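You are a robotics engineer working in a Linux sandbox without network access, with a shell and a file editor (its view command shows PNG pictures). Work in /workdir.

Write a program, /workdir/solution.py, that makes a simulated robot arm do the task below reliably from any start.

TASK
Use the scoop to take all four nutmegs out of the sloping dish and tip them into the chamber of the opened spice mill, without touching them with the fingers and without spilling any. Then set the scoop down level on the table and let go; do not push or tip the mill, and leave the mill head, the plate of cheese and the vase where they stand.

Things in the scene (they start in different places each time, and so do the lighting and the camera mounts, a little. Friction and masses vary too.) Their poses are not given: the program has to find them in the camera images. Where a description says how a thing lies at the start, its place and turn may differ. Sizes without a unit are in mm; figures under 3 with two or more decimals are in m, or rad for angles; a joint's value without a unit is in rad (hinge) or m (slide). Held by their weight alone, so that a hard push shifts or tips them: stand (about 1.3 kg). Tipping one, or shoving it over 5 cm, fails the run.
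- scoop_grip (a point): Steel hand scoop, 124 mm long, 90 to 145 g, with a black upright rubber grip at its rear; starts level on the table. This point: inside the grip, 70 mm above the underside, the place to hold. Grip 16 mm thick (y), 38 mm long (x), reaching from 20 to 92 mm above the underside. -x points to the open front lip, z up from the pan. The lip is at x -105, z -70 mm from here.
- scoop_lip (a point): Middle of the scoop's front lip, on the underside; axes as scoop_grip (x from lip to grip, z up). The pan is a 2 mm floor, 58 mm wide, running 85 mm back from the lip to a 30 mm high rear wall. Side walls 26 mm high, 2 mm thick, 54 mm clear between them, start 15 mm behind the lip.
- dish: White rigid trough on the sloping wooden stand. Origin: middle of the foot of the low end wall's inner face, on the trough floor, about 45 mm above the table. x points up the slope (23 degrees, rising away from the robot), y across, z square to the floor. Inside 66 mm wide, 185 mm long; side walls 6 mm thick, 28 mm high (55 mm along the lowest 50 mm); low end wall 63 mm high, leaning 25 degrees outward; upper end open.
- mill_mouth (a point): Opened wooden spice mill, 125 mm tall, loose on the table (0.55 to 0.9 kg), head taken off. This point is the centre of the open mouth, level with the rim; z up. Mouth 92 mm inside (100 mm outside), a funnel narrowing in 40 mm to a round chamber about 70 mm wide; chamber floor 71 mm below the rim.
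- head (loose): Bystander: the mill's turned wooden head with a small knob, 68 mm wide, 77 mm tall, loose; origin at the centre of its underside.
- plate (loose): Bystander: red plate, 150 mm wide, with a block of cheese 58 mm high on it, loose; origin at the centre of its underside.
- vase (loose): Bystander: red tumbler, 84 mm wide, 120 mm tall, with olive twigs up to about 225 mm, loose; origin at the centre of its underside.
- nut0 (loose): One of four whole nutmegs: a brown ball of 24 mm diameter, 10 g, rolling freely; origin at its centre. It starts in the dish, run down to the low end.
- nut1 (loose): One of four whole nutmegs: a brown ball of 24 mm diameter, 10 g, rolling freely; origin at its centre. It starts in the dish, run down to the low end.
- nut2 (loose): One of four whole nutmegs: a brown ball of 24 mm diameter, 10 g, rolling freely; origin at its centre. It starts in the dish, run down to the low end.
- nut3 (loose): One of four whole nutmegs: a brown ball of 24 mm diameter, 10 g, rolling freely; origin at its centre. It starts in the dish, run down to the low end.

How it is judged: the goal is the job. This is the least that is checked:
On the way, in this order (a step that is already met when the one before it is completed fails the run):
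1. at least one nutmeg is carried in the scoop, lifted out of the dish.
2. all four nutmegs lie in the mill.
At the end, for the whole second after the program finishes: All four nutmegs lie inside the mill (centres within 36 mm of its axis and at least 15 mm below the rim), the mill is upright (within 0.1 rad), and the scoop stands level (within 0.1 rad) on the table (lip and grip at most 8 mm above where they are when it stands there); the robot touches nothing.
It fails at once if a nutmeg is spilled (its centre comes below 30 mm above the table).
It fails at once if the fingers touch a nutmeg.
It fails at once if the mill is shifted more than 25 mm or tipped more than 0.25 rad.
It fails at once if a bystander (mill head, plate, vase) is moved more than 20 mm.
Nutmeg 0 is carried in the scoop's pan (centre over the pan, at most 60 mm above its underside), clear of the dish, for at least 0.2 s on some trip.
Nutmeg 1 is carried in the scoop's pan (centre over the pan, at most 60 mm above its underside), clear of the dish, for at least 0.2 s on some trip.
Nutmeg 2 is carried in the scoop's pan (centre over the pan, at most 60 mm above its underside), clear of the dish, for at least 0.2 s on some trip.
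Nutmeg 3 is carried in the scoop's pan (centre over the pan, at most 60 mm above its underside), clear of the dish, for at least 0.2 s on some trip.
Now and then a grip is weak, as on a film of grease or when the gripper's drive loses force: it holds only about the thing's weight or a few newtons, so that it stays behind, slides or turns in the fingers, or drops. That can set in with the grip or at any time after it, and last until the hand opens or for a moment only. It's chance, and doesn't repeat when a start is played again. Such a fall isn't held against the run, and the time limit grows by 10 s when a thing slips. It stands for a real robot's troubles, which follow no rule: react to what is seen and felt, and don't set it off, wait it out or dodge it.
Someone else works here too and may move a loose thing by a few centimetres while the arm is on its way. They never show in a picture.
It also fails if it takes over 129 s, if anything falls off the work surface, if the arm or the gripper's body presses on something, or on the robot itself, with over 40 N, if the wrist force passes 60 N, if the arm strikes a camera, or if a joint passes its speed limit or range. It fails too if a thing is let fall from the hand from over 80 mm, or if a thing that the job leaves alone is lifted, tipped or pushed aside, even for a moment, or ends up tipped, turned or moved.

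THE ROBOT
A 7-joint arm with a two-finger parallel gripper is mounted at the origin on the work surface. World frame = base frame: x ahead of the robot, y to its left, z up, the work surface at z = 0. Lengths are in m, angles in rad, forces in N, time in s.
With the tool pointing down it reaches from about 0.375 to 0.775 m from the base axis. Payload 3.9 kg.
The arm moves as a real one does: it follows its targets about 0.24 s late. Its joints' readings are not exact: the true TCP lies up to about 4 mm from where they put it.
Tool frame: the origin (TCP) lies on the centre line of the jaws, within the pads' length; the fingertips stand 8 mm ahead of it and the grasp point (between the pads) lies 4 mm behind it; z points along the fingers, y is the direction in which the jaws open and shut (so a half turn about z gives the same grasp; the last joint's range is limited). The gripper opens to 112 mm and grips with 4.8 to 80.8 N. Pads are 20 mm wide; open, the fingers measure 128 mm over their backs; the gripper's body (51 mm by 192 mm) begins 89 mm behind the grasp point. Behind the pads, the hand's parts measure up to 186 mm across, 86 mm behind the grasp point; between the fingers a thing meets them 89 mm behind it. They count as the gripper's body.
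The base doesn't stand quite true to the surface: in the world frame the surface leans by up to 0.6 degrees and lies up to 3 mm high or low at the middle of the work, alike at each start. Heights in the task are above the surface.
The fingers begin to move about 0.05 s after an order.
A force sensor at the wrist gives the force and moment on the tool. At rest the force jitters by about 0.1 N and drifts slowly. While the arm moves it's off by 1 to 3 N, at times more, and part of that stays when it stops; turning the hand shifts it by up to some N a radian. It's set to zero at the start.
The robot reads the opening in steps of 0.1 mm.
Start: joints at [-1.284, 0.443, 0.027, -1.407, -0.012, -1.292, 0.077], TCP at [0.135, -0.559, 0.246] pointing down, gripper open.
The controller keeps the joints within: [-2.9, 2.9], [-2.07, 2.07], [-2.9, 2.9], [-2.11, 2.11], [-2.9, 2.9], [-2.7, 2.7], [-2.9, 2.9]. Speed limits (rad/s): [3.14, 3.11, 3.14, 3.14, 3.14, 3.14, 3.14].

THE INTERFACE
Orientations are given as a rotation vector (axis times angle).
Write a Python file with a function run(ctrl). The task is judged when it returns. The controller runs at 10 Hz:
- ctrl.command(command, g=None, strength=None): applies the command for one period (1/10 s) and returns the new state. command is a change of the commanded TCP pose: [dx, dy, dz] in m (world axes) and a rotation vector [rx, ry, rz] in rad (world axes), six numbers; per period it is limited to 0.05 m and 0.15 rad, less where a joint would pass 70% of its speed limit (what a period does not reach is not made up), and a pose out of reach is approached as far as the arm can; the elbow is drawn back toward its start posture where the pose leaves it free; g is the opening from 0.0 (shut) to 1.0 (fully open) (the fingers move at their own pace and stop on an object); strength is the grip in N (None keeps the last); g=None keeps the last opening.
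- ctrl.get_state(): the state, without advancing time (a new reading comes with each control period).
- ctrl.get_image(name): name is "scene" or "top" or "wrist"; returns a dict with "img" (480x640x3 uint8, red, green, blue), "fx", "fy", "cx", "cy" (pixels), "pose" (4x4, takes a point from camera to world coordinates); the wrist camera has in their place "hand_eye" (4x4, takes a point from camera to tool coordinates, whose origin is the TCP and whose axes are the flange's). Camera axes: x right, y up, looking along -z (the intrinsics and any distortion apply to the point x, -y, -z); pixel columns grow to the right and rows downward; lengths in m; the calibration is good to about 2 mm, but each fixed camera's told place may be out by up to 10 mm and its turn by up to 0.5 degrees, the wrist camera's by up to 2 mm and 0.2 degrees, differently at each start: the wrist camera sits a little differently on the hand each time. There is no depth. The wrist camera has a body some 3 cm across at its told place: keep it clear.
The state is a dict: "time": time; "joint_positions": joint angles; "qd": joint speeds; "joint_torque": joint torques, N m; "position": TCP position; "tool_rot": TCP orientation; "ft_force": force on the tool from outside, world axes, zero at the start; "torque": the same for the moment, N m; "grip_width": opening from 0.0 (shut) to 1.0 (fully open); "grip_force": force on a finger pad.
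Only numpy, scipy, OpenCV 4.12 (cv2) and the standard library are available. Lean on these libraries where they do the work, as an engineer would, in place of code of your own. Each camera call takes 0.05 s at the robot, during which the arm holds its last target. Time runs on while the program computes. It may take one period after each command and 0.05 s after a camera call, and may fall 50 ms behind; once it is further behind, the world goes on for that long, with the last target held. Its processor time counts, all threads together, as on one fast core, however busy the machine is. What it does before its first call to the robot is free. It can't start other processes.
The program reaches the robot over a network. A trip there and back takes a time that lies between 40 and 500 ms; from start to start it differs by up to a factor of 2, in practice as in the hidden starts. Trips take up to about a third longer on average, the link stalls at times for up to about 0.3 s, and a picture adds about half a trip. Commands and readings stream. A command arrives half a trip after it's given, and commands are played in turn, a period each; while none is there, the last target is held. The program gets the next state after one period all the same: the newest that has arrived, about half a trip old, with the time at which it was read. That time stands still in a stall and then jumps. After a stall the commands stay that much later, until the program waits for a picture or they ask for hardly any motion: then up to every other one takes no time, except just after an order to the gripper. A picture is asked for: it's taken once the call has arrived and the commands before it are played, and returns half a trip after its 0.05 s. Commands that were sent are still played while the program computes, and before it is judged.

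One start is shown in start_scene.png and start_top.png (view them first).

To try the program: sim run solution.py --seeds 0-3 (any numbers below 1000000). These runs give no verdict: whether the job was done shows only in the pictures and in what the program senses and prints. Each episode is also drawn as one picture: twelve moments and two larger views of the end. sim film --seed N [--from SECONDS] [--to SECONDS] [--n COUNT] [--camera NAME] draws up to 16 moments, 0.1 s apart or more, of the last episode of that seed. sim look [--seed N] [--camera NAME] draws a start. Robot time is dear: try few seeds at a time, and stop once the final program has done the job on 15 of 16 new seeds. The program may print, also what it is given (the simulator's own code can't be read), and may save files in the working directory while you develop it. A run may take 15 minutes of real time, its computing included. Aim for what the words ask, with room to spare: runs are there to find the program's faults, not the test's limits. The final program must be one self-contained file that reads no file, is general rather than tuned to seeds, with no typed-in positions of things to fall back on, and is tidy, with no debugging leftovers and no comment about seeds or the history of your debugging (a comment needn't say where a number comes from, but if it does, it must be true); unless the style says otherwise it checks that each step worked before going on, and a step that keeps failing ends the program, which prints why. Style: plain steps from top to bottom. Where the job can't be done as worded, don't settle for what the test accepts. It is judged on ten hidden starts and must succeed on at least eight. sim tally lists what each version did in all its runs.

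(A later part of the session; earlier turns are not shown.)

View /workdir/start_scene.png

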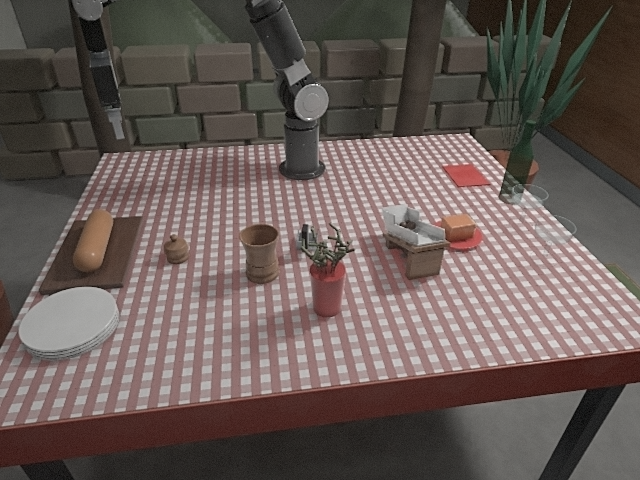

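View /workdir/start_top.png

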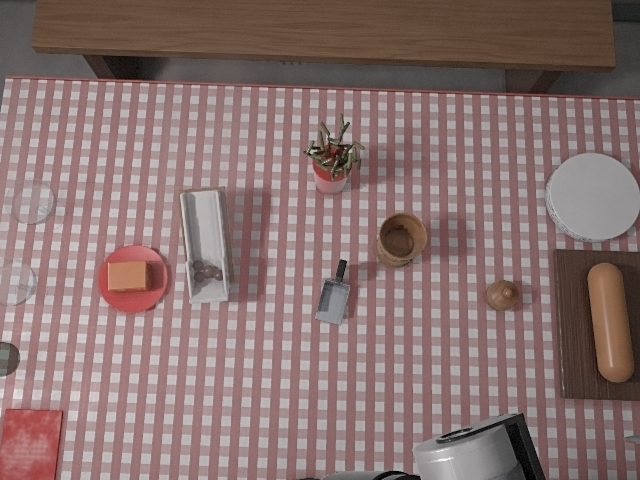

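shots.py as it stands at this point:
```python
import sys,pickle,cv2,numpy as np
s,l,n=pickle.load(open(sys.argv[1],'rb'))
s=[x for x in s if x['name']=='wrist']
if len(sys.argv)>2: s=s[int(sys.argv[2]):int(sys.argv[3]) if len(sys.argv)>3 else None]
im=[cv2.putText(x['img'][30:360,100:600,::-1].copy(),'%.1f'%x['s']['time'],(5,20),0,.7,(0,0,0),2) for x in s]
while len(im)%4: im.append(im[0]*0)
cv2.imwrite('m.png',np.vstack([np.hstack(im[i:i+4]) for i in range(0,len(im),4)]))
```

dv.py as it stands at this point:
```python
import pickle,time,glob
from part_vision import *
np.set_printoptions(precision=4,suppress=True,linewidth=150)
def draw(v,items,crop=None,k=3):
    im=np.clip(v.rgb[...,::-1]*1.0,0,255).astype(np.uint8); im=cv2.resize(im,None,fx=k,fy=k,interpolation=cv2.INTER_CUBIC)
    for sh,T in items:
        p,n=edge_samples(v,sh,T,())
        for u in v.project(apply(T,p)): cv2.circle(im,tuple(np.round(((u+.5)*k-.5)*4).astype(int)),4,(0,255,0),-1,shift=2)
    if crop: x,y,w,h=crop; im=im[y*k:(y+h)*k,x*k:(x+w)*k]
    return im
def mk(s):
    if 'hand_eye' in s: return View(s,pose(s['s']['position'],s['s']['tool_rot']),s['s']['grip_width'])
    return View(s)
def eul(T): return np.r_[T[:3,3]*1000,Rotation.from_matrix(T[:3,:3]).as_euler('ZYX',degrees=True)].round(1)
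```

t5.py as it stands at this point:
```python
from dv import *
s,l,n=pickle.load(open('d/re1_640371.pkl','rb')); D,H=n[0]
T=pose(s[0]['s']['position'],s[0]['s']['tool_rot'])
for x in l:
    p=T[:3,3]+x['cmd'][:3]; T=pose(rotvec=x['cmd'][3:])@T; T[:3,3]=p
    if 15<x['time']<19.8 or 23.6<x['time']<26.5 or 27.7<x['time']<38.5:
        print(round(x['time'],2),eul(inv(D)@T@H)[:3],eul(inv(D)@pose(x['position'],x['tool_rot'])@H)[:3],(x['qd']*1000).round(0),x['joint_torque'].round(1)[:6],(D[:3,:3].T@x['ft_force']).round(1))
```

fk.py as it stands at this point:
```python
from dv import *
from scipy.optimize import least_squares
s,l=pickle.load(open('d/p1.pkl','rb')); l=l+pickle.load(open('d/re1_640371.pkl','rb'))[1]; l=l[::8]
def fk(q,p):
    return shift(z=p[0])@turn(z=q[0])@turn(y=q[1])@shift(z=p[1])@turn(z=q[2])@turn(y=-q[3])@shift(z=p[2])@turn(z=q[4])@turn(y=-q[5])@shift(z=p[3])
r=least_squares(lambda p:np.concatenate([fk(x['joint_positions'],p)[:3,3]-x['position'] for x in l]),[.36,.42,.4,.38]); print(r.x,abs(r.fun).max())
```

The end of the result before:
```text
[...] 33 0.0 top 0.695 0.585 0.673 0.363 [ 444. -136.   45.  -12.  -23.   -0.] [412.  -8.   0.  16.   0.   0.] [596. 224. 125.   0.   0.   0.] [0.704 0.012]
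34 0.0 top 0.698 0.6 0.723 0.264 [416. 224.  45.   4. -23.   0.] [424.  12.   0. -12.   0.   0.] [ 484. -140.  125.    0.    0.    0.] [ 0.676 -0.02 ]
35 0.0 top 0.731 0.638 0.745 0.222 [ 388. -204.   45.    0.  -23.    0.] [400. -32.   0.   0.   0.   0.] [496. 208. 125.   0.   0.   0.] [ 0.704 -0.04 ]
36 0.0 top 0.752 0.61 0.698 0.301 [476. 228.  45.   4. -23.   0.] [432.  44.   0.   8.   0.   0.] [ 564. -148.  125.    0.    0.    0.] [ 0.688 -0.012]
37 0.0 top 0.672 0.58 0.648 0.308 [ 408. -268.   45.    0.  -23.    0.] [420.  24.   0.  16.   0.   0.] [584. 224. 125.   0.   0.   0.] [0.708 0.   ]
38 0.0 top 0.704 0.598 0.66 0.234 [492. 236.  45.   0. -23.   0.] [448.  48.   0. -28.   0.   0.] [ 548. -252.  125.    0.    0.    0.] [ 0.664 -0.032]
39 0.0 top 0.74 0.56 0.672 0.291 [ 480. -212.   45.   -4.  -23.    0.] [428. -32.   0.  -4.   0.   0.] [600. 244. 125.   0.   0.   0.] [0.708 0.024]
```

```bash
cd /workdir; sim run dev.py --seeds 1; python3 shots.py d/rv_640371.pkl
```

View /workdir/m.png

```text
seed 1: ran (74.66 s, 0.58 s of it while the program computed)
  peaks (forces smoothed over 0.04 s; joint_speed as a share of its limit): {'wrist_N': 16.38, 'joint_speed': 0.28}
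  printed:
    0.0 top 0.752 0.595 0.732 0.256 [ 460. -228.   45.    4.  -23.    0.] [372.   0.   0.  16.   0.   0.] [500. 264. 125.   0.   0.   0.] [0.716 0.052]
    3.7 scoop [384.8 -23.3  -0.   21.6  -0.    0. ] 0.721 0.853
    3.7 twigs [0.664 0.016] 0.065
    6.0 scoop [383.4 -24.2  -0.   21.7  -0.    0. ] 0.678 0.709
    8.5 closed 0.037 59.989
    10.0 hand [ 0.5 -0.5 -0.6  0.4 -0.   0.8] 0.724 0.037 59.988
    13.2 hand [ 0.8 -0.6 -0.4  0.5  0.1  0.8] 0.804 0.037 59.986
    13.2 dish [ 472.7 -244.7   45.6    7.3  -23.4    0.4] 0.621 0.864 [[32.0, 20.0], [20.0, 0.0], [8.0, -22.0], [10.0, 20.0]]
    16.2 hand [ 0.7 -0.4 -0.5  0.7  0.1  1.2] 0.693 0.037 59.983
    16.2 dish [ 471.8 -246.7   45.     7.1  -23.5    0.4] 0.819
    21.1 floor True [ 0.  -0.  -1.7  0.   0.  -0. ]
    28.7 hand [ 0.3  0.1 -0.7  0.5 -0.   1.3] 0.665 0.037 59.997
    28.7 pan [[38.0, 8.0], [60.0, 14.0], [-4.0, 22.0], [16.0, -12.0]]
    33.4 wall True [-18.8   0.   44.   -0.   27.   -0. ]
    34.7 hand [ 0.   0.  -0.5  0.6 -0.   1.4] 0.654 0.037 59.997
    34.7 pan [[50.0, 6.0], [38.0, -14.0], [6.0, 22.0], [70.0, 14.0]]
    36.9 wall True [-18.6   0.   44.   -0.   27.   -0. ]
    38.3 hand [ 0.1  0.1 -0.6  0.6 -0.   1.4] 0.665 0.037 59.998
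    38.3 pan [[50.0, 6.0], [38.0, -14.0], [6.0, 22.0], [70.0, 14.0]]
    40.6 wall True [-18.5   0.   44.   -0.   27.   -0. ]
    44.6 hand [ 0.   0.1 -0.4  0.4 -0.   1.2] 0.778 0.037 59.997
    44.6 pan [[48.0, 6.0], [38.0, -14.0], [26.000000000000004, 16.0], [68.0, 14.0]]
    49.2 hand [ 0.  -0.  -0.5  0.4 -0.   1.2] 0.843 0.037 59.998
    49.2 mill [515.9 254.2 125.    0.    0.    0. ] 0.882 0.847
    53.2 hand [ 0.3 -0.2 -0.1  0.2 -0.   1. ] 0.805 0.037 59.998
    53.2 mill [512.2 254.7 124.9  -0.   -0.    0. ] 0.443 0.846
    58.4 hand [-0.1 -0.2 -0.7  0.2 -0.1  0.8] 0.726 0.037 59.999
    58.4 pan [[-10.0, -22.0], [-10.0, 0.0], [-10.0, 22.0]]
    70.0 table True [330.    4.   -0.6  -0.    0.    0. ]
    73.2 scoop [330.1   5.3  -0.   -0.    0.    0. ] 0.761 0.757
    saved d/rv_640371.pkl
seed 1 drawn, picture: /workdir/pics/film_4_1.png
1 run
```

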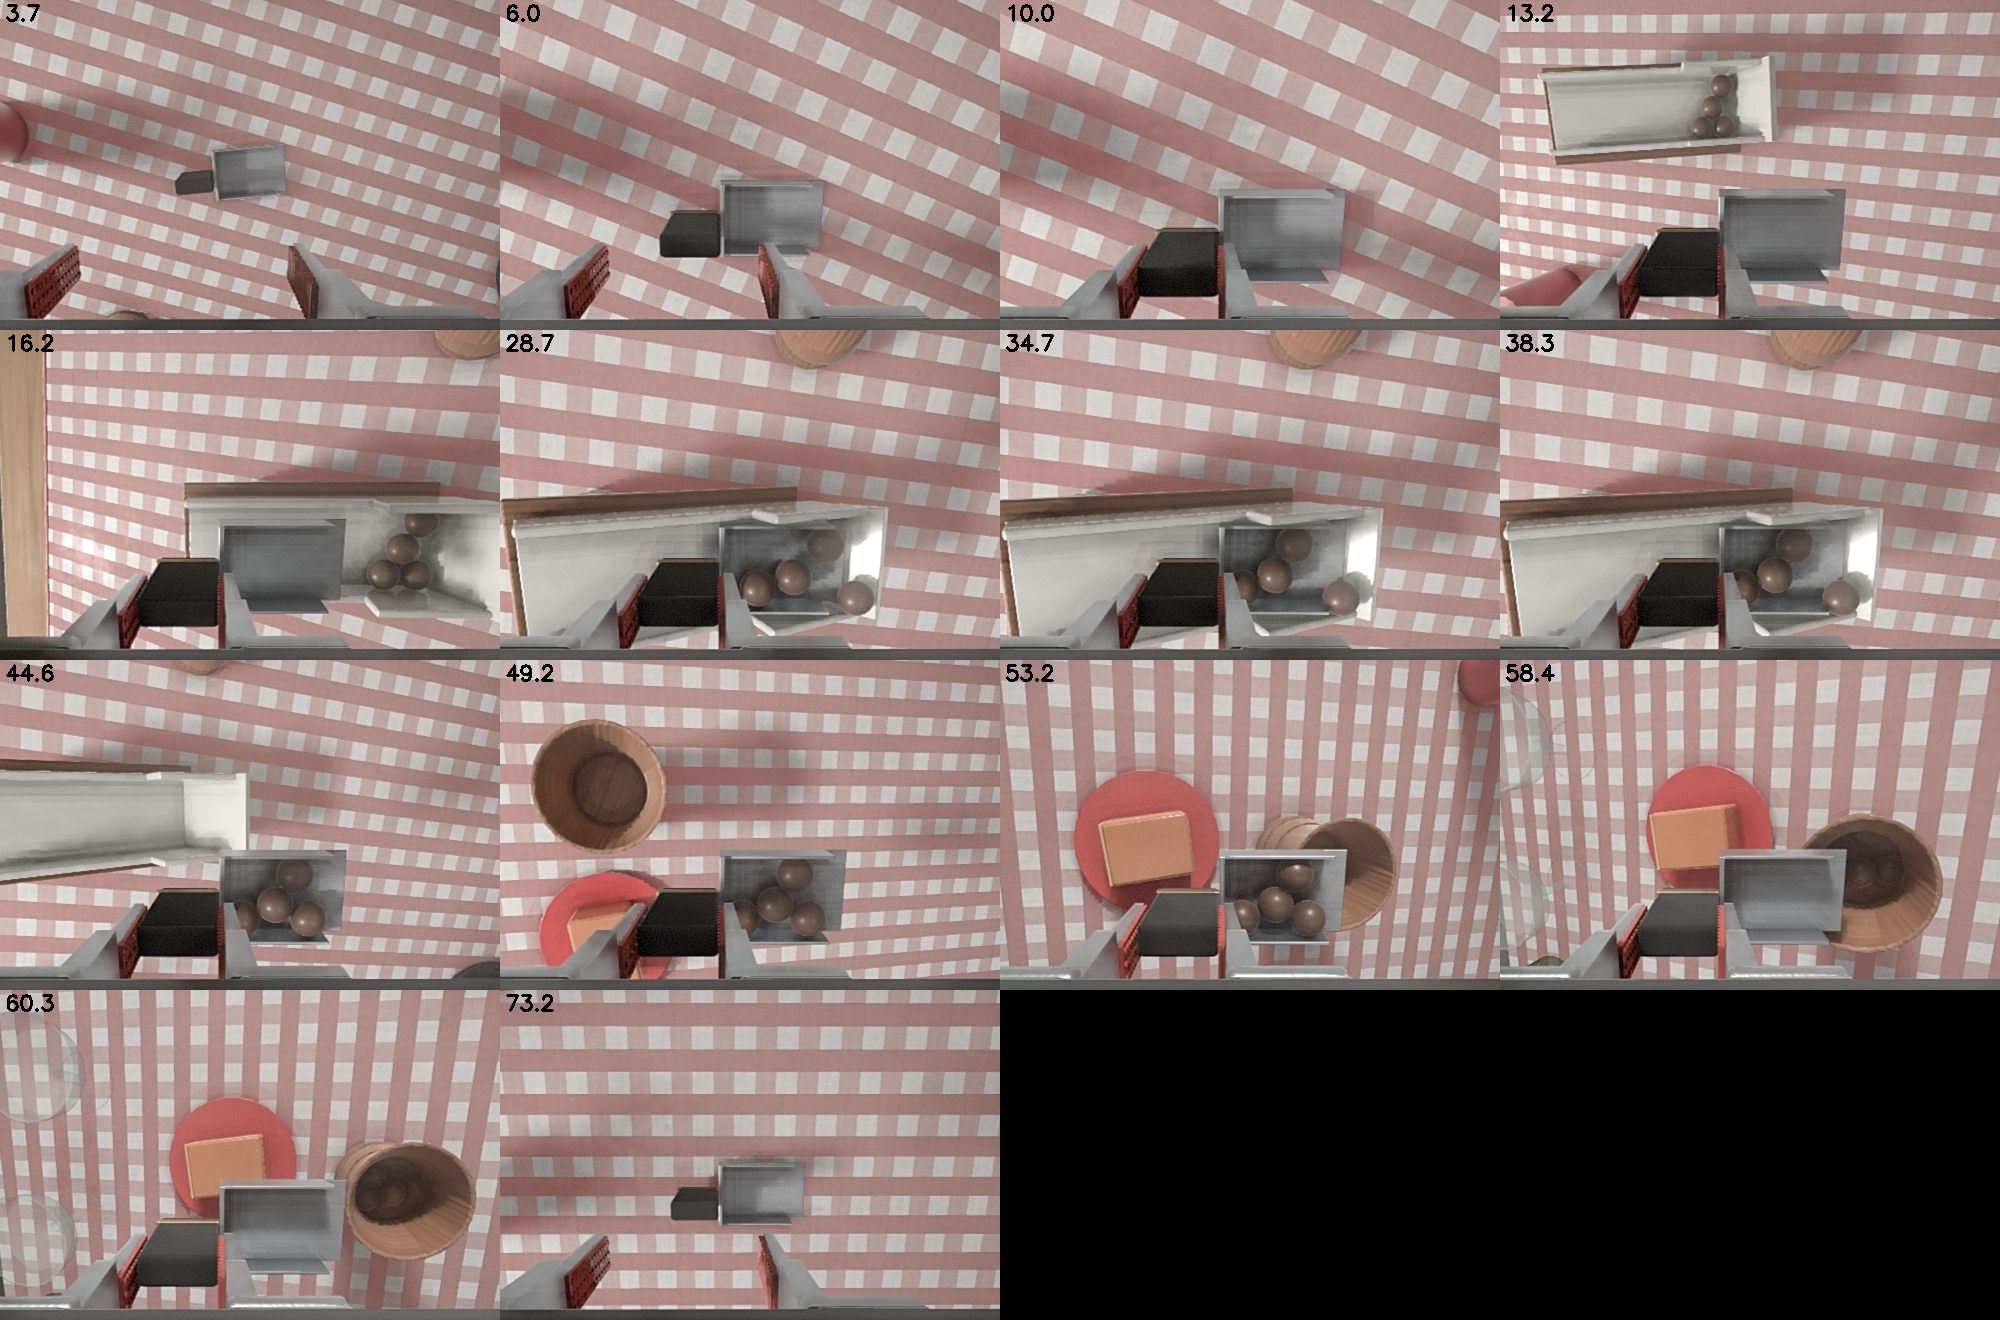

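```bash
cd /workdir; cat > t5.py <<'E'
from dv import *
import sys
s,l,n=pickle.load(open(sys.argv[1],'rb')); _,D,H=n[0]; t0,t1=map(float,sys.argv[2:4]); k=int(sys.argv[4]) if len(sys.argv)>4 else 1
T=pose(s[0]['s']['position'],s[0]['s']['tool_rot'])
for i,x in enumerate(l):
    p=T[:3,3]+x['cmd'][:3]; T=pose(rotvec=x['cmd'][3:])@T; T[:3,3]=p
    if t0<x['time']<t1 and i%k==0:
        print(round(x['time'],2),eul(inv(D)@T@H)[:3],eul(inv(D)@pose(x['position'],x['tool_rot'])@H)[[0,1,2,4]],(D[:3,:3].T@x['ft_force']).round(1),round(x['grip_force'],1),round(x['grip_width']*112,1))
E
python3 t5.py d/rv_640371.pkl 20 35 2; python3 - <<'E'
from dv import *
s,l,n=pickle.load(open('d/rv_640371.pkl','rb'))
print([(round(x['time'],1),x['ft_force'].round(1)) for x in l if np.linalg.norm(x['ft_force'])>8])
cv2.imwrite('m.png',np.hstack([cv2.resize((255*(s[i]['img'][170:330,400:600,::-1]/160.).clip(0,1)**.8).astype(np.uint8),None,fx=4,fy=4,interpolation=cv2.INTER_CUBIC) for i in (-3,-2)]))
E
```

View /workdir/m.png

```text
20.24 [70.  -0.1 -0.3] [70.7 -0.5  2.6 -3.1] [-0.8 -0.1 -0.9] 60.0 37.4
20.44 [70.  -0.1 -0.9] [70.9 -0.6  2.3 -3.1] [-0.6  0.  -1. ] 60.0 37.4
20.61 [70.  -0.1 -1.5] [71.2 -0.7  2.1 -3.1] [-0.7 -0.2 -0.9] 60.0 37.4
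20.84 [70.  -0.1 -2.1] [71.2 -0.8  1.5 -3.1] [-0.6 -0.2 -0.7] 60.0 37.4
21.04 [70.  -0.1 -2.7] [70.6 -0.7  0.  -3. ] [ 0.3 -0.1  2.4] 60.0 37.4
21.23 [70.  -0.1  1.5] [70.8 -0.9 -0.4 -3.1] [1.  0.2 6.4] 60.0 37.4
21.39 [70.  -0.1  1.5] [71.  -1.  -0.6 -3.1] [1.1 0.6 9.1] 60.0 37.4
21.64 [69.2 -0.1  1.5] [71.  -1.1 -0.7 -3.1] [ 2.3  1.7 10.4] 60.0 37.4
21.77 [67.  -0.1  1.5] [70.9 -1.2 -0.6 -3.1] [ 2.5  2.  10.5] 60.0 37.4
22.03 [63.6 -0.1  1.5] [71.  -1.3 -0.7 -3.1] [ 2.6  2.6 10.8] 60.0 37.4
22.23 [59.3 -0.1  1.5] [70.5 -1.4 -0.8 -3. ] [ 6.2  1.  14.5] 60.0 37.4
22.43 [54.6 -0.1  1.5] [66.9 -1.6 -0.6 -2.9] [ 5.4  0.2 13.1] 60.0 37.4
22.61 [49.8 -0.1  1.5] [63.3 -2.2 -0.6 -2.8] [ 5.   0.5 12.2] 60.0 37.4
22.84 [45.  -0.1  1.5] [58.  -2.6 -0.6 -2.7] [ 4.9  0.2 12. ] 60.0 37.4
23.03 [40.2 -0.1  1.5] [53.6 -2.7 -0.5 -2.7] [ 4.7  0.2 12. ] 60.0 37.4
23.24 [35.4 -0.1  1.5] [48.6 -2.7 -0.5 -2.7] [ 4.8 -0.1 12. ] 60.0 37.4
23.43 [30.6 -0.1  1.5] [44.2 -2.7 -0.4 -2.7] [ 4.8  0.  12. ] 60.0 37.4
23.63 [25.8 -0.1  1.5] [39.2 -2.7 -0.4 -2.7] [ 4.5 -0.3 12.2] 60.0 37.4
23.77 [21.  -0.1  1.5] [35.9 -2.7 -0.4 -2.7] [ 5.  -0.2 12.4] 60.0 37.4
24.05 [16.4 -0.1  1.5] [29.3 -2.7 -0.3 -2.7] [ 4.8 -0.1 12.4] 60.0 37.4
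24.24 [12.5 -0.1  1.5] [25.8 -2.8 -0.3 -2.8] [ 8.   0.5 13.9] 60.0 37.4
24.43 [ 9.7 -0.1  1.5] [21.3 -2.7 -0.2 -2.8] [ 5.5 -0.3 12.2] 60.0 37.4
24.65 [ 8.2 -0.1  1.5] [14.  -1.8 -0.8 -2.6] [4.6 1.  8.9] 60.1 37.4
24.81 [ 7.9 -0.1  1.7] [11.7 -1.8 -0.8 -2.7] [4.5 0.5 8.5] 60.1 37.4
25.02 [ 7.2 -0.1  2.9] [ 8.5 -1.7 -0.7 -2.6] [4.1 0.2 8.5] 60.1 37.4
25.25 [ 6.  -0.1  5.2] [ 7.  -1.6 -0.8 -2.7] [4.2 0.1 9.1] 60.1 37.4
25.44 [ 4.3 -0.1  8.4] [ 7.  -1.6 -0.8 -2.7] [ 4.1 -0.1  8.9] 60.1 37.4
25.62 [ 2.4 -0.1 11.9] [ 4.6 -0.5 -0.2 -2.3] [-0.3 -0.2 -1.4] 60.0 37.4
25.82 [ 0.5 -0.1 15.5] [ 4.5 -0.6  5.3 -1.3] [-0.6  0.1 -1.2] 60.0 37.4
26.03 [-1.5 -0.1 19.2] [ 5.1 -0.4  9.5  0.3] [-0.2  0.  -2. ] 60.0 37.4
26.24 [-3.4 -0.1 22.8] [ 3.   0.2 12.4  2.6] [ 0.   0.7 -2.7] 60.0 37.4
26.38 [-5.4 -0.1 26.4] [ 1.4  0.4 14.8  4.3] [-0.5  1.1 -2.5] 60.0 37.4
26.58 [-7.3 -0.1 30. ] [-0.6 -0.  18.5  6.8] [-0.4  0.8 -2. ] 60.0 37.4
26.8 [-9.3 -0.1 33.6] [-2.8 -0.5 22.6  9.6] [-0.7  0.  -1.1] 60.0 37.4
27.03 [-11.2  -0.1  37.2] [-5.1 -0.3 26.7 12.7] [-0.4  0.6 -1.3] 60.0 37.4
27.23 [-12.8  -0.1  40.3] [-6.9 -0.2 30.2 15.4] [-0.6  0.3 -1.7] 60.0 37.4
27.44 [-14.1  -0.1  42.6] [-9.  -0.3 34.1 18.5] [-0.6  0.4 -1.5] 60.0 37.4
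27.6 [-14.8  -0.1  43.9] [-10.9  -0.8  37.1  20.8] [-0.1  0.2 -1.6] 60.0 37.4
27.83 [-14.8  -0.1  44. ] [-13.8  -1.9  41.5  23.8] [-0.   1.  -1.1] 60.0 37.4
28.02 [-14.8  -0.1  44. ] [-14.3  -1.4  43.1  25.6] [-0.3  0.1 -1.4] 60.0 37.4
28.89 [-14.8  -0.1  44. ] [-13.4   0.9  44.1  27. ] [-0.5  0.  -1.4] 60.0 37.4
29.08 [-14.8  -0.1  44. ] [-13.9   0.3  44.3  27. ] [-0.3 -0.  -1.4] 60.0 37.4
29.28 [-15.   -0.1  44. ] [-14.6  -0.3  44.7  27. ] [-0.5  0.1 -1.4] 60.0 37.4
29.5 [-15.4  -0.1  44. ] [-14.5  -0.4  44.5  27. ] [-0.5  0.1 -1.3] 60.0 37.4
29.68 [-15.8  -0.1  44. ] [-14.4  -0.6  44.4  27. ] [-0.4  0.1 -1.4] 60.0 37.4
29.9 [-16.2  -0.1  44. ] [-14.3  -0.8  44.3  27. ] [-0.5  0.  -1.4] 60.0 37.4
30.11 [-16.6  -0.1  44. ] [-15.6  -0.3  44.1  27.1] [-0.6  0.1 -1.1] 60.0 37.4
30.29 [-17.   -0.1  44. ] [-17.2   0.1  44.1  27.3] [-0.7  0.2 -1.1] 60.0 37.4
30.5 [-17.4  -0.1  44. ] [-16.9  -0.1  44.   27.2] [-0.3  0.2 -1.5] 60.0 37.4
30.66 [-17.8  -0.1  44. ] [-16.6  -0.3  44.5  27. ] [-0.4  0.1 -1.4] 60.0 37.4
30.89 [-18.2  -0.1  44. ] [-16.9  -0.4  44.6  27. ] [-0.4  0.2 -1.3] 60.0 37.4
31.09 [-18.6  -0.1  44. ] [-17.2  -0.4  44.6  27. ] [-0.3  0.1 -1.4] 60.0 37.4
31.23 [-19.   -0.1  44. ] [-17.5  -0.4  44.6  27. ] [-0.5  0.1 -1.4] 60.0 37.4
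31.5 [-19.4  -0.1  44. ] [-18.   -0.5  44.6  27. ] [-0.5 -0.1 -1.2] 60.0 37.4
31.68 [-19.8  -0.1  44. ] [-18.4  -0.4  44.6  27. ] [-0.6  0.  -1.4] 60.0 37.4
31.9 [-20.2  -0.1  44. ] [-18.8  -0.4  44.6  27. ] [-0.7 -0.  -1.4] 60.0 37.4
32.08 [-20.6  -0.1  44. ] [-19.2  -0.4  44.6  27. ] [-0.6  0.1 -1.5] 60.0 37.4
32.27 [-21.   -0.1  44. ] [-19.6  -0.4  44.6  27. ] [-0.6  0.  -1.2] 60.0 37.4
32.44 [-21.4  -0.1  44. ] [-19.9  -0.5  44.6  27. ] [-0.6  0.1 -1.3] 60.0 37.4
32.67 [-21.8  -0.1  44. ] [-20.3  -0.4  44.6  27. ] [-0.7  0.  -1.2] 60.0 37.4
32.87 [-22.2  -0.1  44. ] [-20.7  -0.5  44.6  27. ] [-0.5  0.1 -1.3] 60.0 37.4
33.08 [-22.6  -0.1  44. ] [-21.1  -0.4  44.6  27. ] [-0.5 -0.  -1.1] 60.0 37.4
33.3 [-23.   -0.1  44. ] [-21.3  -0.5  44.5  27. ] [ 0.7  0.2 -0.7] 60.0 37.4
33.48 [-18.8  -0.1  44. ] [-21.3  -0.5  44.5  26.9] [ 1.8  0.2 -0.4] 60.0 37.4
33.69 [-18.8  -0.1  44. ] [-21.4  -0.4  44.4  26.9] [4.  0.5 0.4] 60.0 37.4
33.9 [-18.8  -0.1  44. ] [-21.3  -0.4  44.4  26.9] [1.9 0.1 0.2] 60.0 37.4
34.06 [-18.8  -0.1  44. ] [-20.3  -0.2  45.7  27. ] [-0.5 -0.1 -1.3] 60.0 37.4
34.92 [-18.8  -0.1  44. ] [-18.7  -0.5  44.7  27. ] [-0.5 -0.1 -1.2] 60.0 37.4
[(21.3, array([-2.3,  0.2,  8. ])), (21.4, array([-2.6,  0.2,  8.8])), (21.5, array([-2.9,  0.6,  9.9])), (21.6, array([-2.3,  1.3, 10.5])), (21.7, array([-2.3,  1.6, 10.6])), (21.8, array([-2.1,  1.7, 10.7])), (21.9, array([-2.1,  1.8, 10.9])), (22.0, array([-2.3,  2.2, 11. ])), (22.1, array([-0.8,  2. , 14.1])), (22.2, array([-0.2,  0.9, 15.7])), (22.3, array([-0.2,  0.2, 15.5])), (22.4, array([-0.3,  0. , 14.2])), (22.5, array([-0.4,  0.1, 14. ])), (22.6, array([-0.3,  0.3, 13.2])), (22.7, array([-0.3, -0.2, 12.9])), (22.8, array([-0.3,  0.1, 12.9])), (22.9, array([-0.3,  0.1, 13.1])), (23.0, array([-0.5,  0. , 12.8])), (23.1, array([-0.4, -0.2, 12.7])), (23.2, array([-0.4, -0.3, 12.9])), (23.3, array([-0.4, -0.3, 13.1])), (23.4, array([-0.3, -0.1, 12.9])), (23.5, array([-0.4, -0.1, 12.9])), (23.6, array([-0.7,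 -0.4, 13. ])), (23.7, array([-0.7, -0.4, 13.1])), (23.8, array([-0.3, -0.4, 13.4])), (23.9, array([-0.1, -0.2, 13.3])), (24.1, array([-0.5, -0.3, 13.3])), (24.1, array([-0.4, -0.4, 13.5])), (24.2, array([ 1.8,  0.6, 16. ])), (24.3, array([ 1.9,  0.1, 15.2])), (24.4, array([ 0.2, -0.4, 13.4])), (24.6, array([ 0.5,  1. , 10. ])), (24.7, array([0.8, 0.7, 9.4])), (24.8, array([0.7, 0.5, 9.6])), (24.9, array([0.4, 0.4, 9.3])), (25.0, array([0.3, 0.2, 9.4])), (25.1, array([0.3, 0.2, 9.7])), (25.2, array([ 0.2,  0.1, 10. ])), (25.3, array([ 0.3, -0.1,  9.8])), (25.4, array([ 0.2, -0.1,  9.8])), (70.1, array([-1. , -1.8,  8.9])), (70.2, array([-1.4, -2. , 12.3])), (70.3, array([-1.7, -1.6, 16.2])), (70.4, array([-1.7, -1.5, 16.5])), (70.5, array([-1.7, -1.4, 16.5])), (70.6, array([-1.7, -1.5, 16.4])), (70.7, array([-1.3, -1.5, 15.9]))]
```

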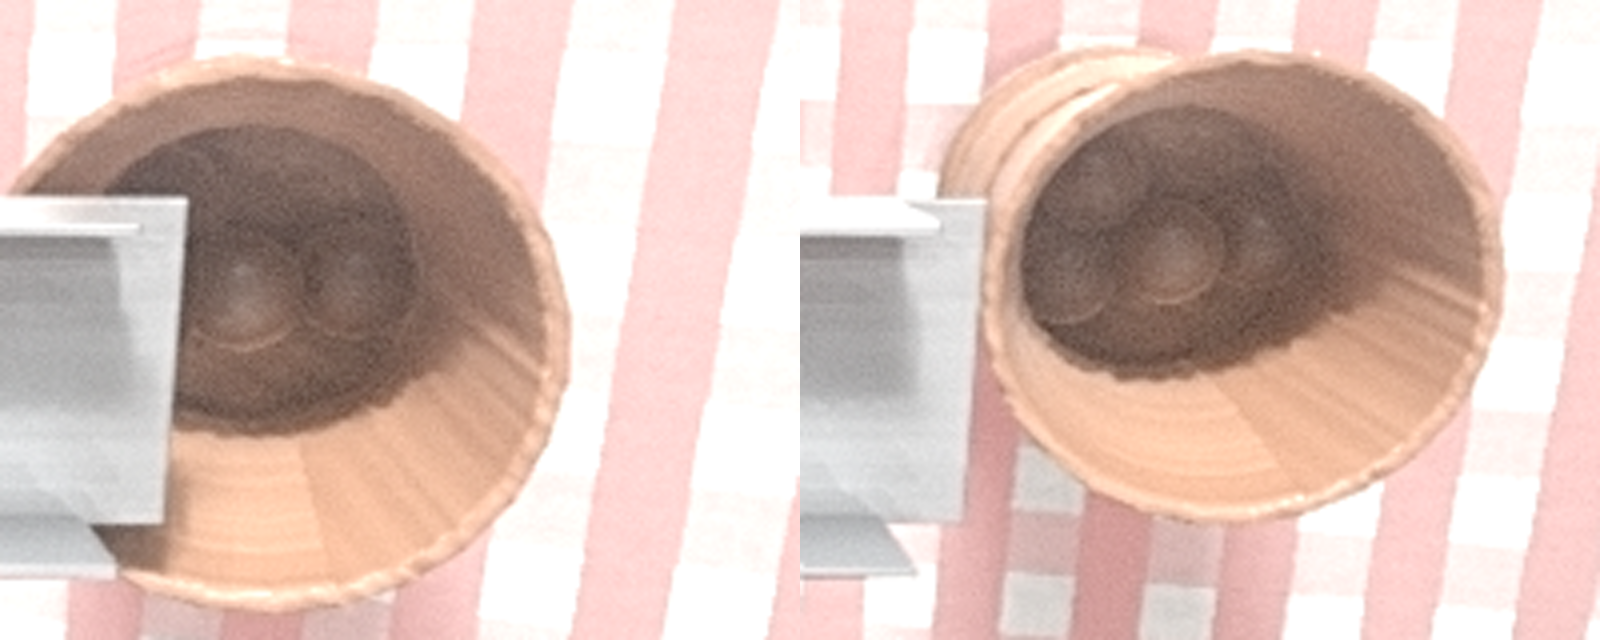

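```bash
cd /workdir; cat > fk.py <<'E'
from dv import *
from scipy.optimize import least_squares
import itertools
l=pickle.load(open('d/rv_640371.pkl','rb'))[1][::25]
def fk(q,p):
    return shift(z=p[0])@turn(z=q[0])@turn(y=q[1])@shift(p[4],p[7],p[1])@turn(z=q[2])@turn(y=-q[3])@shift(p[5],0,p[2])@turn(z=q[4])@turn(y=-q[5])@shift(p[6],0,p[3])
for sg in itertools.product((1,-1),repeat=2):
    m=np.array([1,1,sg[0],1,sg[1],1,1])
    r=least_squares(lambda p:np.concatenate([fk(x['joint_positions']*m,p)[:3,3]-x['position'] for x in l]),[.36,.42,.4,.38,0,0,0,0]); print(sg,r.x,abs(r.fun).max())
Q=np.array([x['joint_positions'] for x in l]); print(Q.min(0),Q.max(0))
E
python3 fk.py
python3 - <<'E'
s=open('/workdir/part_vision.py').read()
a=s.index('def snap('); b=s.index('def fit(')
s=s[:a]+'''def best_pose(view, shape, poses, boxes=()):
    """The one among some similar poses whose edges agree best with the picture."""
    poses = np.array(poses)
    points, normals = edge_samples(view, shape, poses[len(poses) // 2], boxes)
    if len(points) < 20:
        return poses[len(poses) // 2]
    world = points[::2] @ poses[:, :3, :3].transpose(0, 2, 1) + poses[:, None, :3, 3]
    strength = edge_strength(view, view.project(world), normals[::2])
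    return poses[np.minimum(strength, 0.3).mean(1).argmax()]


def span(half, step):
    n = int(round(half / step))
    return np.arange(-n, n + 1) * step


def slid_and_turned(T, shape, reach, swing):
    """Poses near T for a thing that stands on the table."""
    middle = shift(*apply(T, shape.points).mean(0))
    turned = np.array([middle @ turn(z=yaw) @ inv(middle) @ T for yaw in span(swing, 1.5 * DEG)])
    slides = np.array([shift(x, y) for x in span(reach, 1.5 * MM) for y in span(reach, 1.5 * MM)])
    return (slides[:, None] @ turned).reshape(-1, 4, 4)


'''+s[b:]
open('/workdir/part_vision.py','w').write(s)
E
cat > t7.py <<'E'
from dv import *
LENGTHWISE = shift(0.105, 0, 0.065) @ turn(z=-np.pi / 2) @ turn(x=np.pi)
s,l,n=pickle.load(open('d/rv_640371.pkl','rb')); H=n[0][2]
rolls=np.array([turn(y=a) for a in span(24*DEG,1.5*DEG)]); slides=np.array([shift(x,0,z) for x in span(8*MM,2*MM) for z in 10*MM+span(21*MM,3*MM)])
SL=(slides[:,None]@rolls).reshape(-1,4,4)
rng=np.random.default_rng(0)
for x in s[3:-1]:
    v=mk(x); out=[]
    for k in range(5):
        P=np.eye(4) if k==0 else shift(rng.uniform(-4,4)*MM,0,rng.uniform(-5,25)*MM)@turn(y=rng.uniform(-15,15)*DEG*(k%2))
        t=time.time(); B=best_pose(v,SCOOP,v.tool@SL@inv(P)@H); T,q=fit(v,SCOOP,B,(1*MM,2*MM,2*MM,.02,.005,.02)); t=time.time()-t
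        T0,q0=fit(v,SCOOP,v.tool@inv(P)@H,(1*MM,2*MM,1*MM,.02,.005,.02))
        d=apart(T,v.tool@H); out.append('%4.1f %4.1f q%.2f (%.2f)'%(d[0]*1000,d[1]/DEG,q,q0))
    print(round(x['s']['time']),' | '.join(out),round(t,2))
E
python3 t7.py
```

```text
(1, 1) [ 0.2794  0.4852  0.4056  0.3244  0.0119  0.032   0.0211 -0.0378] 0.03927126595519981
(1, -1) [ 0.1017  0.3523  0.3451  0.0977  0.0046 -0.0138 -0.0913 -0.0281] 0.09665681554995897
(-1, 1) [-0.0047  0.5694  0.2588  0.0719  0.3679 -0.0401  0.2776 -0.0339] 0.1362584942893974
(-1, -1) [-0.0131  0.4823  0.2373  0.0317  0.2746 -0.0306  0.1277 -0.0065] 0.16285432362810195
[-1.2841  0.1039 -0.2444 -1.9907 -0.2147 -1.6073  0.077 ] [ 0.8168  0.7056  0.3349 -1.0271  0.3861 -0.6171  2.2034]
10  1.2  0.2 q0.72 (0.72) |  2.4  0.4 q0.69 (0.34) |  0.5  0.4 q0.72 (0.49) |  1.7  0.2 q0.72 (0.40) |  8.5 14.9 q0.47 (0.27) 0.11
13  0.8  0.2 q0.80 (0.80) |  1.4  0.3 q0.77 (0.41) |  1.4  0.2 q0.78 (0.64) |  0.8  0.1 q0.78 (0.37) |  1.3  0.5 q0.75 (0.61) 0.1
16  0.3  0.4 q0.70 (0.69) |  2.0  0.9 q0.66 (0.16) |  5.8 10.6 q0.55 (0.33) |  0.2  0.4 q0.70 (0.44) |  1.2  0.5 q0.68 (0.36) 0.11
29 12.5 15.0 q0.51 (0.66) |  2.2  1.1 q0.63 (0.24) |  1.2  0.5 q0.66 (0.54) |  1.7  0.4 q0.66 (0.52) |  1.7  0.4 q0.66 (0.50) 0.11
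35  7.8  4.6 q0.56 (0.65) |  5.6  4.0 q0.58 (0.45) |  2.1  1.2 q0.67 (0.46) |  1.2  0.5 q0.59 (0.44) | 20.5 14.8 q0.51 (0.55) 0.1
38 12.4 15.0 q0.56 (0.66) |  2.4  1.2 q0.66 (0.37) | 19.0 14.8 q0.56 (0.62) | 11.8 15.0 q0.55 (0.41) | 13.9 13.1 q0.53 (0.60) 0.11
45  1.3  0.6 q0.78 (0.78) |  1.4  0.8 q0.78 (0.46) |  1.0  0.7 q0.77 (0.49) |  1.2  0.7 q0.78 (0.24) |  0.9  0.5 q0.77 (0.49) 0.1
49  1.8  0.7 q0.83 (0.84) |  1.6  0.9 q0.82 (0.52) |  1.5  0.8 q0.84 (0.82) |  2.2  1.0 q0.83 (0.32) |  2.5  1.2 q0.83 (0.36) 0.1
53  4.0  1.1 q0.87 (0.81) |  2.4  0.8 q0.88 (0.46) |  2.5  0.8 q0.88 (0.45) |  8.7 15.0 q0.64 (0.38) |  3.6  1.0 q0.88 (0.54) 0.1
58  1.9  0.5 q0.68 (0.73) |  0.7  0.3 q0.72 (0.54) |  0.6  0.2 q0.72 (0.57) |  0.7  0.3 q0.73 (0.19) |  3.7  0.9 q0.78 (0.44) 0.1
60  0.9  0.2 q0.76 (0.76) |  3.4  2.5 q0.63 (0.18) |  1.0  0.1 q0.76 (0.80) |  1.5  0.6 q0.77 (0.56) |  0.7  0.2 q0.76 (0.52) 0.1
```

```bash
cd /workdir; cat > fk.py <<'E'
from dv import *
from scipy.optimize import least_squares
import itertools
l=pickle.load(open('d/rv_640371.pkl','rb'))[1][::25]
def rot(q,m): return [turn(z=q[0]),turn(y=q[1]*m[0]),turn(z=q[2]*m[1]),turn(y=q[3]*m[2]),turn(z=q[4]*m[3]),turn(y=q[5]*m[4]),turn(z=q[6]*m[5])]
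best=[]
for m in itertools.product((1,-1),repeat=6):
    E=[rotvec_of(inv(np.linalg.multi_dot(rot(x['joint_positions'],m)))@pose(rotvec=x['tool_rot'])) for x in l]
    best.append((Rotation.from_rotvec(E).as_matrix().std(0).max(),m,E[0]))
best.sort(key=lambda b:b[0]); print(best[:2]); m=best[0][1]; R0=pose(rotvec=best[0][2])
def fk(q,p):
    T=shift(*p[:3])
    for i,r in enumerate(rot(q,m)): T=T@r@shift(*p[3*i+3:3*i+6])
    return T@R0
r=least_squares(lambda p:np.r_[np.concatenate([fk(x['joint_positions'],p)[:3,3]-x['position'] for x in l]),1e-4*p],np.zeros(24)); print(r.x.reshape(-1,3),abs(r.fun).max()); P=r.x
LENGTHWISE = shift(0.105, 0, 0.065) @ turn(z=-np.pi / 2) @ turn(x=np.pi)
def level(x, y, z, yaw=0.0, pitch=0.0): return shift(x, y, z) @ turn(z=yaw*DEG) @ turn(y=pitch*DEG)
def ik(T):
    def f(q): F=fk(q,P); return np.r_[F[:3,3]-T[:3,3],.3*rotvec_of(F@inv(T)),.003*q[2]]
    r=least_squares(f,[0,.4,0,-1.4,0,-1.3,1.5]); return r.x.round(2),abs(r.fun[:6]).max().round(4)
for n,T in dict(wall=level(.535,.26,.08,0,4),lift=level(.515,.26,.155,0,14),lane=level(.35,0,.19,0,14),lanedown=level(.35,-.06,.19,0,-15),park=level(.33,0,0),dishnear=level(.41,.14,.05,0,-26),
  millL=level(.61,.27,.175,88,14),millR=level(.61,-.27,.175,-88,14),millRp=level(.6,-.25,.13,-88,-20),millRn=level(.46,-.27,.175,-95,14),millRnp=level(.46,-.25,.13,-95,-30),lanefar=level(.42,.31,.19,0,14)).items(): print(n,*ik(T@LENGTHWISE))
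E
python3 fk.py
```

```text
[(np.float64(3.247101382173304e-16), (1, 1, -1, 1, -1, 1), array([-0.    , -0.    ,  3.1416])), (np.float64(0.23294204146336772), (1, 1, -1, -1, -1, 1), array([-0.0028, -0.0363,  3.1347]))]
[[-0.      0.      0.1383]
 [ 0.      0.0382  0.1383]
 [-0.      0.0382  0.2328]
 [ 0.     -0.0344  0.2328]
 [-0.     -0.0344  0.1934]
 [ 0.     -0.0231  0.1934]
 [ 0.     -0.0231  0.1717]
 [-0.      0.      0.1717]] 2.328099937729279e-05
wall [ 0.42  0.83  0.   -1.02  0.03 -1.35  1.99] 0.0
lift [ 0.4   0.93 -0.   -0.7   0.1  -1.74  1.97] 0.0
lane [ 0.07  0.42  0.   -1.52  0.02 -1.44  1.64] 0.0
lanedown [-0.06 -0.03  0.   -1.95  0.02 -0.97  1.5 ] 0.0
park [ 0.09  0.41 -0.   -2.04  0.   -0.7   1.66] 0.0
dishnear [ 0.49  0.17  0.   -2.25 -0.6  -0.38  2.58] 0.0
millL [ 0.7   0.99 -0.   -0.58 -0.18 -1.74  0.72] 0.0
millR [-0.6   0.99  0.   -0.53  0.2  -1.77  2.53] 0.0
millRp [-0.28  0.6  -0.   -1.31 -0.36 -1.15  2.96] 0.0
millRn [-0.76  0.63 -0.   -1.21  0.19 -1.47  2.44] 0.0
millRnp [-0.22  0.32  0.   -1.81 -0.62 -1.03  3.34] 0.0
lanefar [ 0.52  0.73 -0.   -0.99  0.12 -1.64  2.08] 0.0
```

```bash
cd /workdir; cat > t8.py <<'E'
from dv import *
s,l=pickle.load(open('d/p1.pkl','rb')); Y=np.arange(-40,41,2)*DEG
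ref=cv2.imread('looks/t01.png'); v0=View(s[0]); H0=v0.P[:,[0,1,3]]
def lattice(v):
    n,lab,st,c=cv2.connectedComponentsWithStats(v.masks['grey'].astype(np.uint8)); A=st[:,4]; m=np.median(A); return c[(A>.6*m)&(A<1.5*m)&(c[:,1]>130)]
def napkin(img):
    f=cv2.GaussianBlur(img.astype(float),(0,0),2); m=((f[...,2]-f[...,1])/(f[...,2]+f[...,1])>.2); m[:370]=0; m[:,130:]=0
    n,lab,st,c=cv2.connectedComponentsWithStats(m.astype(np.uint8)); k=1+st[1:,4].argmax(); y,x=np.nonzero(lab==k); i=(x-y).argmax(); return np.array([x[i],y[i]],float)
tf=lambda H,p: cv2.perspectiveTransform(np.array(p,float).reshape(-1,1,2),H).reshape(-1,2)
w0=tf(np.linalg.inv(H0),lattice(v0)); ph=np.angle(np.exp(2j*np.pi*w0/.0399).sum(0))/2/np.pi*.0399; N0=tf(np.linalg.inv(H0),napkin(ref))[0]
rows=[]
for f in sorted(glob.glob('looks/*')):
    img=cv2.imread(f); c=lattice(View(dict(s[0],img=img[...,::-1].copy())))
    o=c[np.argmin(np.linalg.norm(c-(320,380),axis=1))]; Hi=np.linalg.inv(H0); w=tf(Hi,c); wo=tf(Hi,o)[0]
    d=w-wo; near=d[(np.linalg.norm(d,axis=1)>.03)&(np.linalg.norm(d,axis=1)<.047)]; a=np.angle(np.exp(4j*np.arctan2(near[:,1],near[:,0])).sum())/4
    w=d@turn(z=a)[:2,:2]*.0399/np.linalg.norm(near,axis=1).mean()
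    for r in (.1,.15,.22,.3,.45,.7,1):
        k=(np.linalg.norm(w,axis=1)<r)&(abs(w/.0399-np.round(w/.0399)).max(1)<.3); H,_=cv2.findHomography(c[k],np.round(w[k]/.0399)*.0399); w=tf(H,c)
    off=N0-tf(H,napkin(img))[0]; o2=np.round((off-ph)/.0399)*.0399+ph
    H=np.array([[1,0,o2[0]],[0,1,o2[1]],[0,0,1]])@H
    v=View(dict(s[0],img=cv2.warpPerspective(img,H0@H,(640,480),borderMode=cv2.BORDER_REPLICATE)[...,::-1].copy()))
    D=match(v,DISH_PATCHES,(.58,0),(.3,.42),Y); v.blank([box((-35,195),(-48,48),(-15,50),shift(*D[0],.045)@turn(z=D[1])@turn(y=-SLOPE))])
    r=[D]+[match(v,p,(.58,0),(.3,.42),y) for p,y in ((SCOOP_PATCHES,Y),(MILL_PATCHES,[0]),(TWIG_PATCHES,[0]))]
    row=np.concatenate([np.r_[x[0]*1000+(13,-13),x[1]/DEG] for x in r]).round(); rows.append(row); print(f[7:9],((off-o2)*1000).round(),row)
rows=np.array(rows); np.save('d/layout.npy',rows); print(abs(rows).min(0),abs(rows).max(0))
E
python3 t8.py
```

```text
01 [-1.  1.] [ 473. -237.    4.  385.  -13.   16.  513.  251.    0.  729.   39.    0.]
02 [-0. -1.] [ 481.  175.   -2.  421.    7.    0.  597. -205.    0.  717.   19.    0.]
03 [-1. -1.] [ 489. -209.    0.  429.  -41.    8.  577.  139.    0.  717.  -49.    0.]
04 [1. 2.] [ 489.  195.   -6.  469.   -1.    8.  533. -217.    0.  741.  -21.    0.]
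05 [-1. -1.] [ 421. -213.   -8.  425.   -5.    8.  569.  207.    0.  717.  -21.    0.]
06 [ 0. -2.] [ 505.  243.    0.  429.  -45.   -4.  541. -153.    0.  709.   -5.    0.]
10 [2. 1.] [ 449.  191.   -4.  465.   23.    8.  557. -225.    0.  697.  -17.    0.]
11 [-0. -1.] [ 449.  255.   -4.  433.    3.   -2.  517. -237.    0.  721.  -21.    0.]
12 [1. 0.] [ 497. -149.   -8.  425.   91.  -20.  553.  239.    0.  661.   15.    0.]
13 [-1. -3.] [ 401. -165.   -4.  461.   55.    8.  597.  215.    0.  661.   -9.    0.]
14 [-0.  0.] [ 517. -181.    2.  469.   43.    2.  585.  211.    0.  729.   47.    0.]
15 [ 1. -2.] [ 529.  171.   -4.  457.    3.    2.  601. -225.    0.  661.  -33.    0.]
16 [-1. -2.] [ 501. -197.   -4.  385.   39.   -2.  573.  175.    0.  713.    3.    0.]
17 [ 2. -2.] [ 429.  163.    0.  417.  -13.   16.  517. -189.    0.  649.  -17.    0.]
18 [0. 1.] [ 481. -157.   -8.  453.   23.   16.  557.  195.    0.  713.   11.    0.]
19 [1. 1.] [ 461. -169.  -10.  385.   -1.    2.  549.  175.    0.  673.    7.    0.]
20 [ 1. -1.] [ 417. -221.   -4.  405.  -57.    8.  565.  143.    0.  693.   43.    0.]
21 [3. 1.] [ 533.  239.   -4.  421.  -41.  -18.  613. -153.    0.  701.  -17.    0.]
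22 [1. 1.] [ 497. -157.    0.  401.   -9.   16.  561.  183.    0.  745.   11.    0.]
23 [-0. -3.] [ 537.  207.   -2.  429.  -41.    2.  585. -149.    0.  725.    3.    0.]
24 [-1. -2.] [ 505. -197.    0.  421.   47.   -2.  593.  227.    0.  725.  -29.    0.]
25 [ 1. -2.] [ 465.  167.    0.  421.  -37.   -4.  509. -161.    0.  677.  -17.    0.]
26 [-1. -2.] [ 417.  215.    6.  413.  -13.   28.  577. -141.    0.  677.  -29.    0.]
27 [-0. -0.] [ 537. -129.   -4.  429.   39.   -2.  557.  235.    0.  681.  -13.    0.]
28 [1. 0.] [ 505.  231.   -4.  397.    3.   -6.  573. -165.    0.  697.   19.    0.]
29 [-0. -2.] [ 413.  255.    0.  389.   -1.   16.  493. -249.    0.  713.   39.    0.]
30 [-0. -2.] [ 473.  215.    2.  449.    3.   16.  553. -189.    0.  697.  -25.    0.]
31 [0. 0.] [ 473. -269.   -4.  405.  -41.   -4.  525.  235.    0.  709.  -13.    0.]
32 [ 2. -1.] [ 517. -217.   -6.  417.   27.    8.  509.  215.    0.  697.   39.    0.]
33 [-1. -2.] [ 437. -137.   -8.  401.   -9.   16.  565.  219.    0.  689.   27.    0.]
34 [ 2. -2.] [ 425.  211.    6.  433.   -1.   -6.  497. -153.    0.  685.  -29.    0.]
35 [ 2. -2.] [ 413. -213.    4.  417.  -41.    2.  501.  199.    0.  717.  -45.    0.]
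36 [0. 0.] [ 501.  203.    0.  437.   31.   -2.  553. -173.    0.  685.  -53.    0.]
37 [ 1. -1.] [ 429. -257.    0.  437.   31.   16.  597.  227.    0.  721.    7.    0.]
38 [-1. -2.] [ 473.  235.    2.  437.   43.  -22.  553. -245.    0.  653.  -17.    0.]
39 [ 1. -1.] [ 481. -233.   -4.  429.  -49.   -4.  609.  223.    0.  713.   -1.    0.]
[401. 129.   0. 385.   1.   0. 493. 139.   0. 649.   1.   0.] [537. 269.  10. 469.  91.  28. 613. 251.   0. 745.  53.   0.]
```

```bash
cd /workdir; sed -i '/^for n,T in dict/,$d' fk.py; sed -i 's/; print(best\[:2\])//; s/; print(r.x.reshape(-1,3),abs(r.fun).max())//' fk.py; cat > t9.py <<'E'
from fk import *
L=np.load('d/layout.npy')
L=L[np.argsort(np.hypot(L[:,0],L[:,1]))]
for r in list(L[:10])+[[400,130,0],[400,-130,0]]:
    D=level(r[0]*MM,r[1]*MM,.045,r[2],-23); sg=np.sign(r[1])
    print(r[:3],ik(D@level(.008,0,.001,0,-3)@LENGTHWISE)[0],[ik(D@level(.008,0,.001,0,dip)@shift(.105,0,.069)@turn(x=-sg*roll*DEG)@shift(-.105,0,-.069)@LENGTHWISE)[0][3] for dip,roll in ((-1,0),(-1.5,8),(-1.5,15))])
for k in (35,45,55):
  for m in ((.49,-.14),(.49,-.25),(.61,-.14),(.62,-.26),(.62,.26)):
    yaw=np.degrees(np.arctan2(m[1],m[0]))+k*np.sign(m[1]); M=level(*m,.125,yaw)
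    print(k,m,*[ik(M@level(x,0,z,0,p)@LENGTHWISE) for x,z,p in ((.02,.04,10),(.012,.005,-22))])
E
python3 t9.py
```

```text
[ 401. -165.   -4.] [-0.36  0.18 -0.   -2.13  0.32 -0.41  1.02] [np.float64(-2.1), np.float64(-2.03), np.float64(-1.97)]
[ 437. -137.   -8.] [-0.24  0.22 -0.   -2.11  0.12 -0.37  1.37] [np.float64(-2.07), np.float64(-2.01), np.float64(-1.95)]
[429. 163.   0.] [ 0.51  0.23  0.   -2.17 -0.58 -0.4   2.59] [np.float64(-2.12), np.float64(-2.1), np.float64(-2.05)]
[ 413. -213.    4.] [-0.49  0.25 -0.   -2.02  0.48 -0.53  0.63] [np.float64(-1.99), np.float64(-1.91), np.float64(-1.83)]
[417. 215.   6.] [ 0.63  0.25 -0.   -2.14 -0.58 -0.41  2.59] [np.float64(-2.1), np.float64(-2.07), np.float64(-2.02)]
[ 421. -213.   -8.] [-0.44  0.25 -0.   -2.04  0.31 -0.43  1.01] [np.float64(-2.01), np.float64(-1.94), np.float64(-1.87)]
[ 417. -221.   -4.] [-0.48  0.26  0.   -2.02  0.39 -0.47  0.85] [np.float64(-1.99), np.float64(-1.92), np.float64(-1.84)]
[425. 211.   6.] [ 0.61  0.26  0.   -2.13 -0.56 -0.41  2.55] [np.float64(-2.08), np.float64(-2.06), np.float64(-2.01)]
[413. 255.   0.] [ 0.72  0.29 -0.   -2.09 -0.65 -0.5   2.82] [np.float64(-2.05), np.float64(-1.99), np.float64(-1.92)]
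[449. 191.  -4.] [ 0.56  0.29  0.   -2.09 -0.61 -0.46  2.71] [np.float64(-2.04), np.float64(-2.0), np.float64(-1.93)]
[400, 130, 0] [ 0.47  0.16 -0.   -2.27 -0.59 -0.37  2.56] [np.float64(-2.22), np.float64(-2.2), np.float64(-2.16)]
[400, -130, 0] [-0.28  0.16  0.   -2.17  0.32 -0.4   1.03] [np.float64(-2.14), np.float64(-2.07), np.float64(-2.0)]
35 (0.49, -0.14) (array([-0.39,  0.7 , -0.  , -1.08,  0.08, -1.51,  2.06]), np.float64(0.0)) (array([-0.15,  0.28, -0.  , -1.81, -0.36, -0.8 ,  2.53]), np.float64(0.0))
35 (0.49, -0.25) (array([-0.57,  0.8 , -0.  , -0.9 ,  0.08, -1.6 ,  2.08]), np.float64(0.0)) (array([-0.35,  0.36, -0.  , -1.69, -0.35, -0.83,  2.5 ]), np.float64(0.0))
35 (0.61, -0.14) (array([-0.32,  1.07, -0.  , -0.37,  0.09, -1.86,  2.11]), np.float64(0.0)) (array([-0.12,  0.51,  0.  , -1.46, -0.32, -0.91,  2.45]), np.float64(0.0))
35 (0.62, -0.26) (array([-0.7 ,  1.32, -1.56,  0.27,  1.73, -1.93,  2.2 ]), np.float64(0.008)) (array([-0.3 ,  0.61, -0.  , -1.29, -0.3 , -0.97,  2.42]), np.float64(0.0))
35 (0.62, 0.26) (array([ 0.36,  1.32, -1.62,  0.28,  1.61, -1.93,  1.18]), np.float64(0.0078)) (array([ 0.42,  0.61,  0.  , -1.23,  0.25, -1.  ,  0.88]), np.float64(0.0))
45 (0.49, -0.14) (array([-0.43,  0.66, -0.  , -1.15,  0.1 , -1.48,  2.19]), np.float64(0.0)) (array([-0.14,  0.29, -0.  , -1.8 , -0.41, -0.86,  2.73]), np.float64(0.0))
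45 (0.49, -0.25) (array([-0.61,  0.75,  0.  , -0.98,  0.1 , -1.55,  2.2 ]), np.float64(0.0)) (array([-0.34,  0.37, -0.  , -1.68, -0.39, -0.89,  2.7 ]), np.float64(0.0))
45 (0.61, -0.14) (array([-0.35,  0.98,  0.  , -0.53,  0.11, -1.76,  2.24]), np.float64(0.0)) (array([-0.11,  0.52,  0.  , -1.44, -0.36, -0.96,  2.65]), np.float64(0.0))
45 (0.62, -0.26) (array([-0.69,  1.36, -1.19,  0.27,  1.39, -2.  ,  2.37]), np.float64(0.0014)) (array([-0.29,  0.62,  0.  , -1.28, -0.35, -1.02,  2.61]), np.float64(0.0))
45 (0.62, 0.26) (array([ 0.44,  1.13,  1.22, -0.27, -1.21, -2.06,  1.05]), np.float64(0.0012)) (array([ 0.41,  0.62,  0.  , -1.2 ,  0.31, -1.06,  0.68]), np.float64(0.0))
55 (0.49, -0.14) (array([-0.47,  0.61,  0.  , -1.22,  0.12, -1.43,  2.31]), np.float64(0.0)) (array([-0.13,  0.3 ,  0.  , -1.78, -0.43, -0.92,  2.92]), np.float64(0.0))
55 (0.49, -0.25) (array([-0.65,  0.7 ,  0.  , -1.07,  0.12, -1.5 ,  2.33]), np.float64(0.0)) (array([-0.34,  0.38,  0.  , -1.67, -0.42, -0.95,  2.89]), np.float64(0.0))
55 (0.61, -0.14) (array([-0.39,  0.91,  0.  , -0.69,  0.13, -1.67,  2.37]), np.float64(0.0)) (array([-0.11,  0.53, -0.  , -1.43, -0.4 , -1.03,  2.83]), np.float64(0.0))
55 (0.62, -0.26) (array([-0.55,  1.11,  0.  , -0.27,  0.13, -1.88,  2.41]), np.float64(0.0)) (array([-0.29,  0.63, -0.  , -1.26, -0.38, -1.09,  2.79]), np.float64(0.0))
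55 (0.62, 0.26) (array([ 0.65,  1.11, -0.  , -0.3 , -0.12, -1.86,  0.83]), np.float64(0.0)) (array([ 0.4 ,  0.63, -0.  , -1.17,  0.35, -1.13,  0.5 ]), np.float64(0.0))
```

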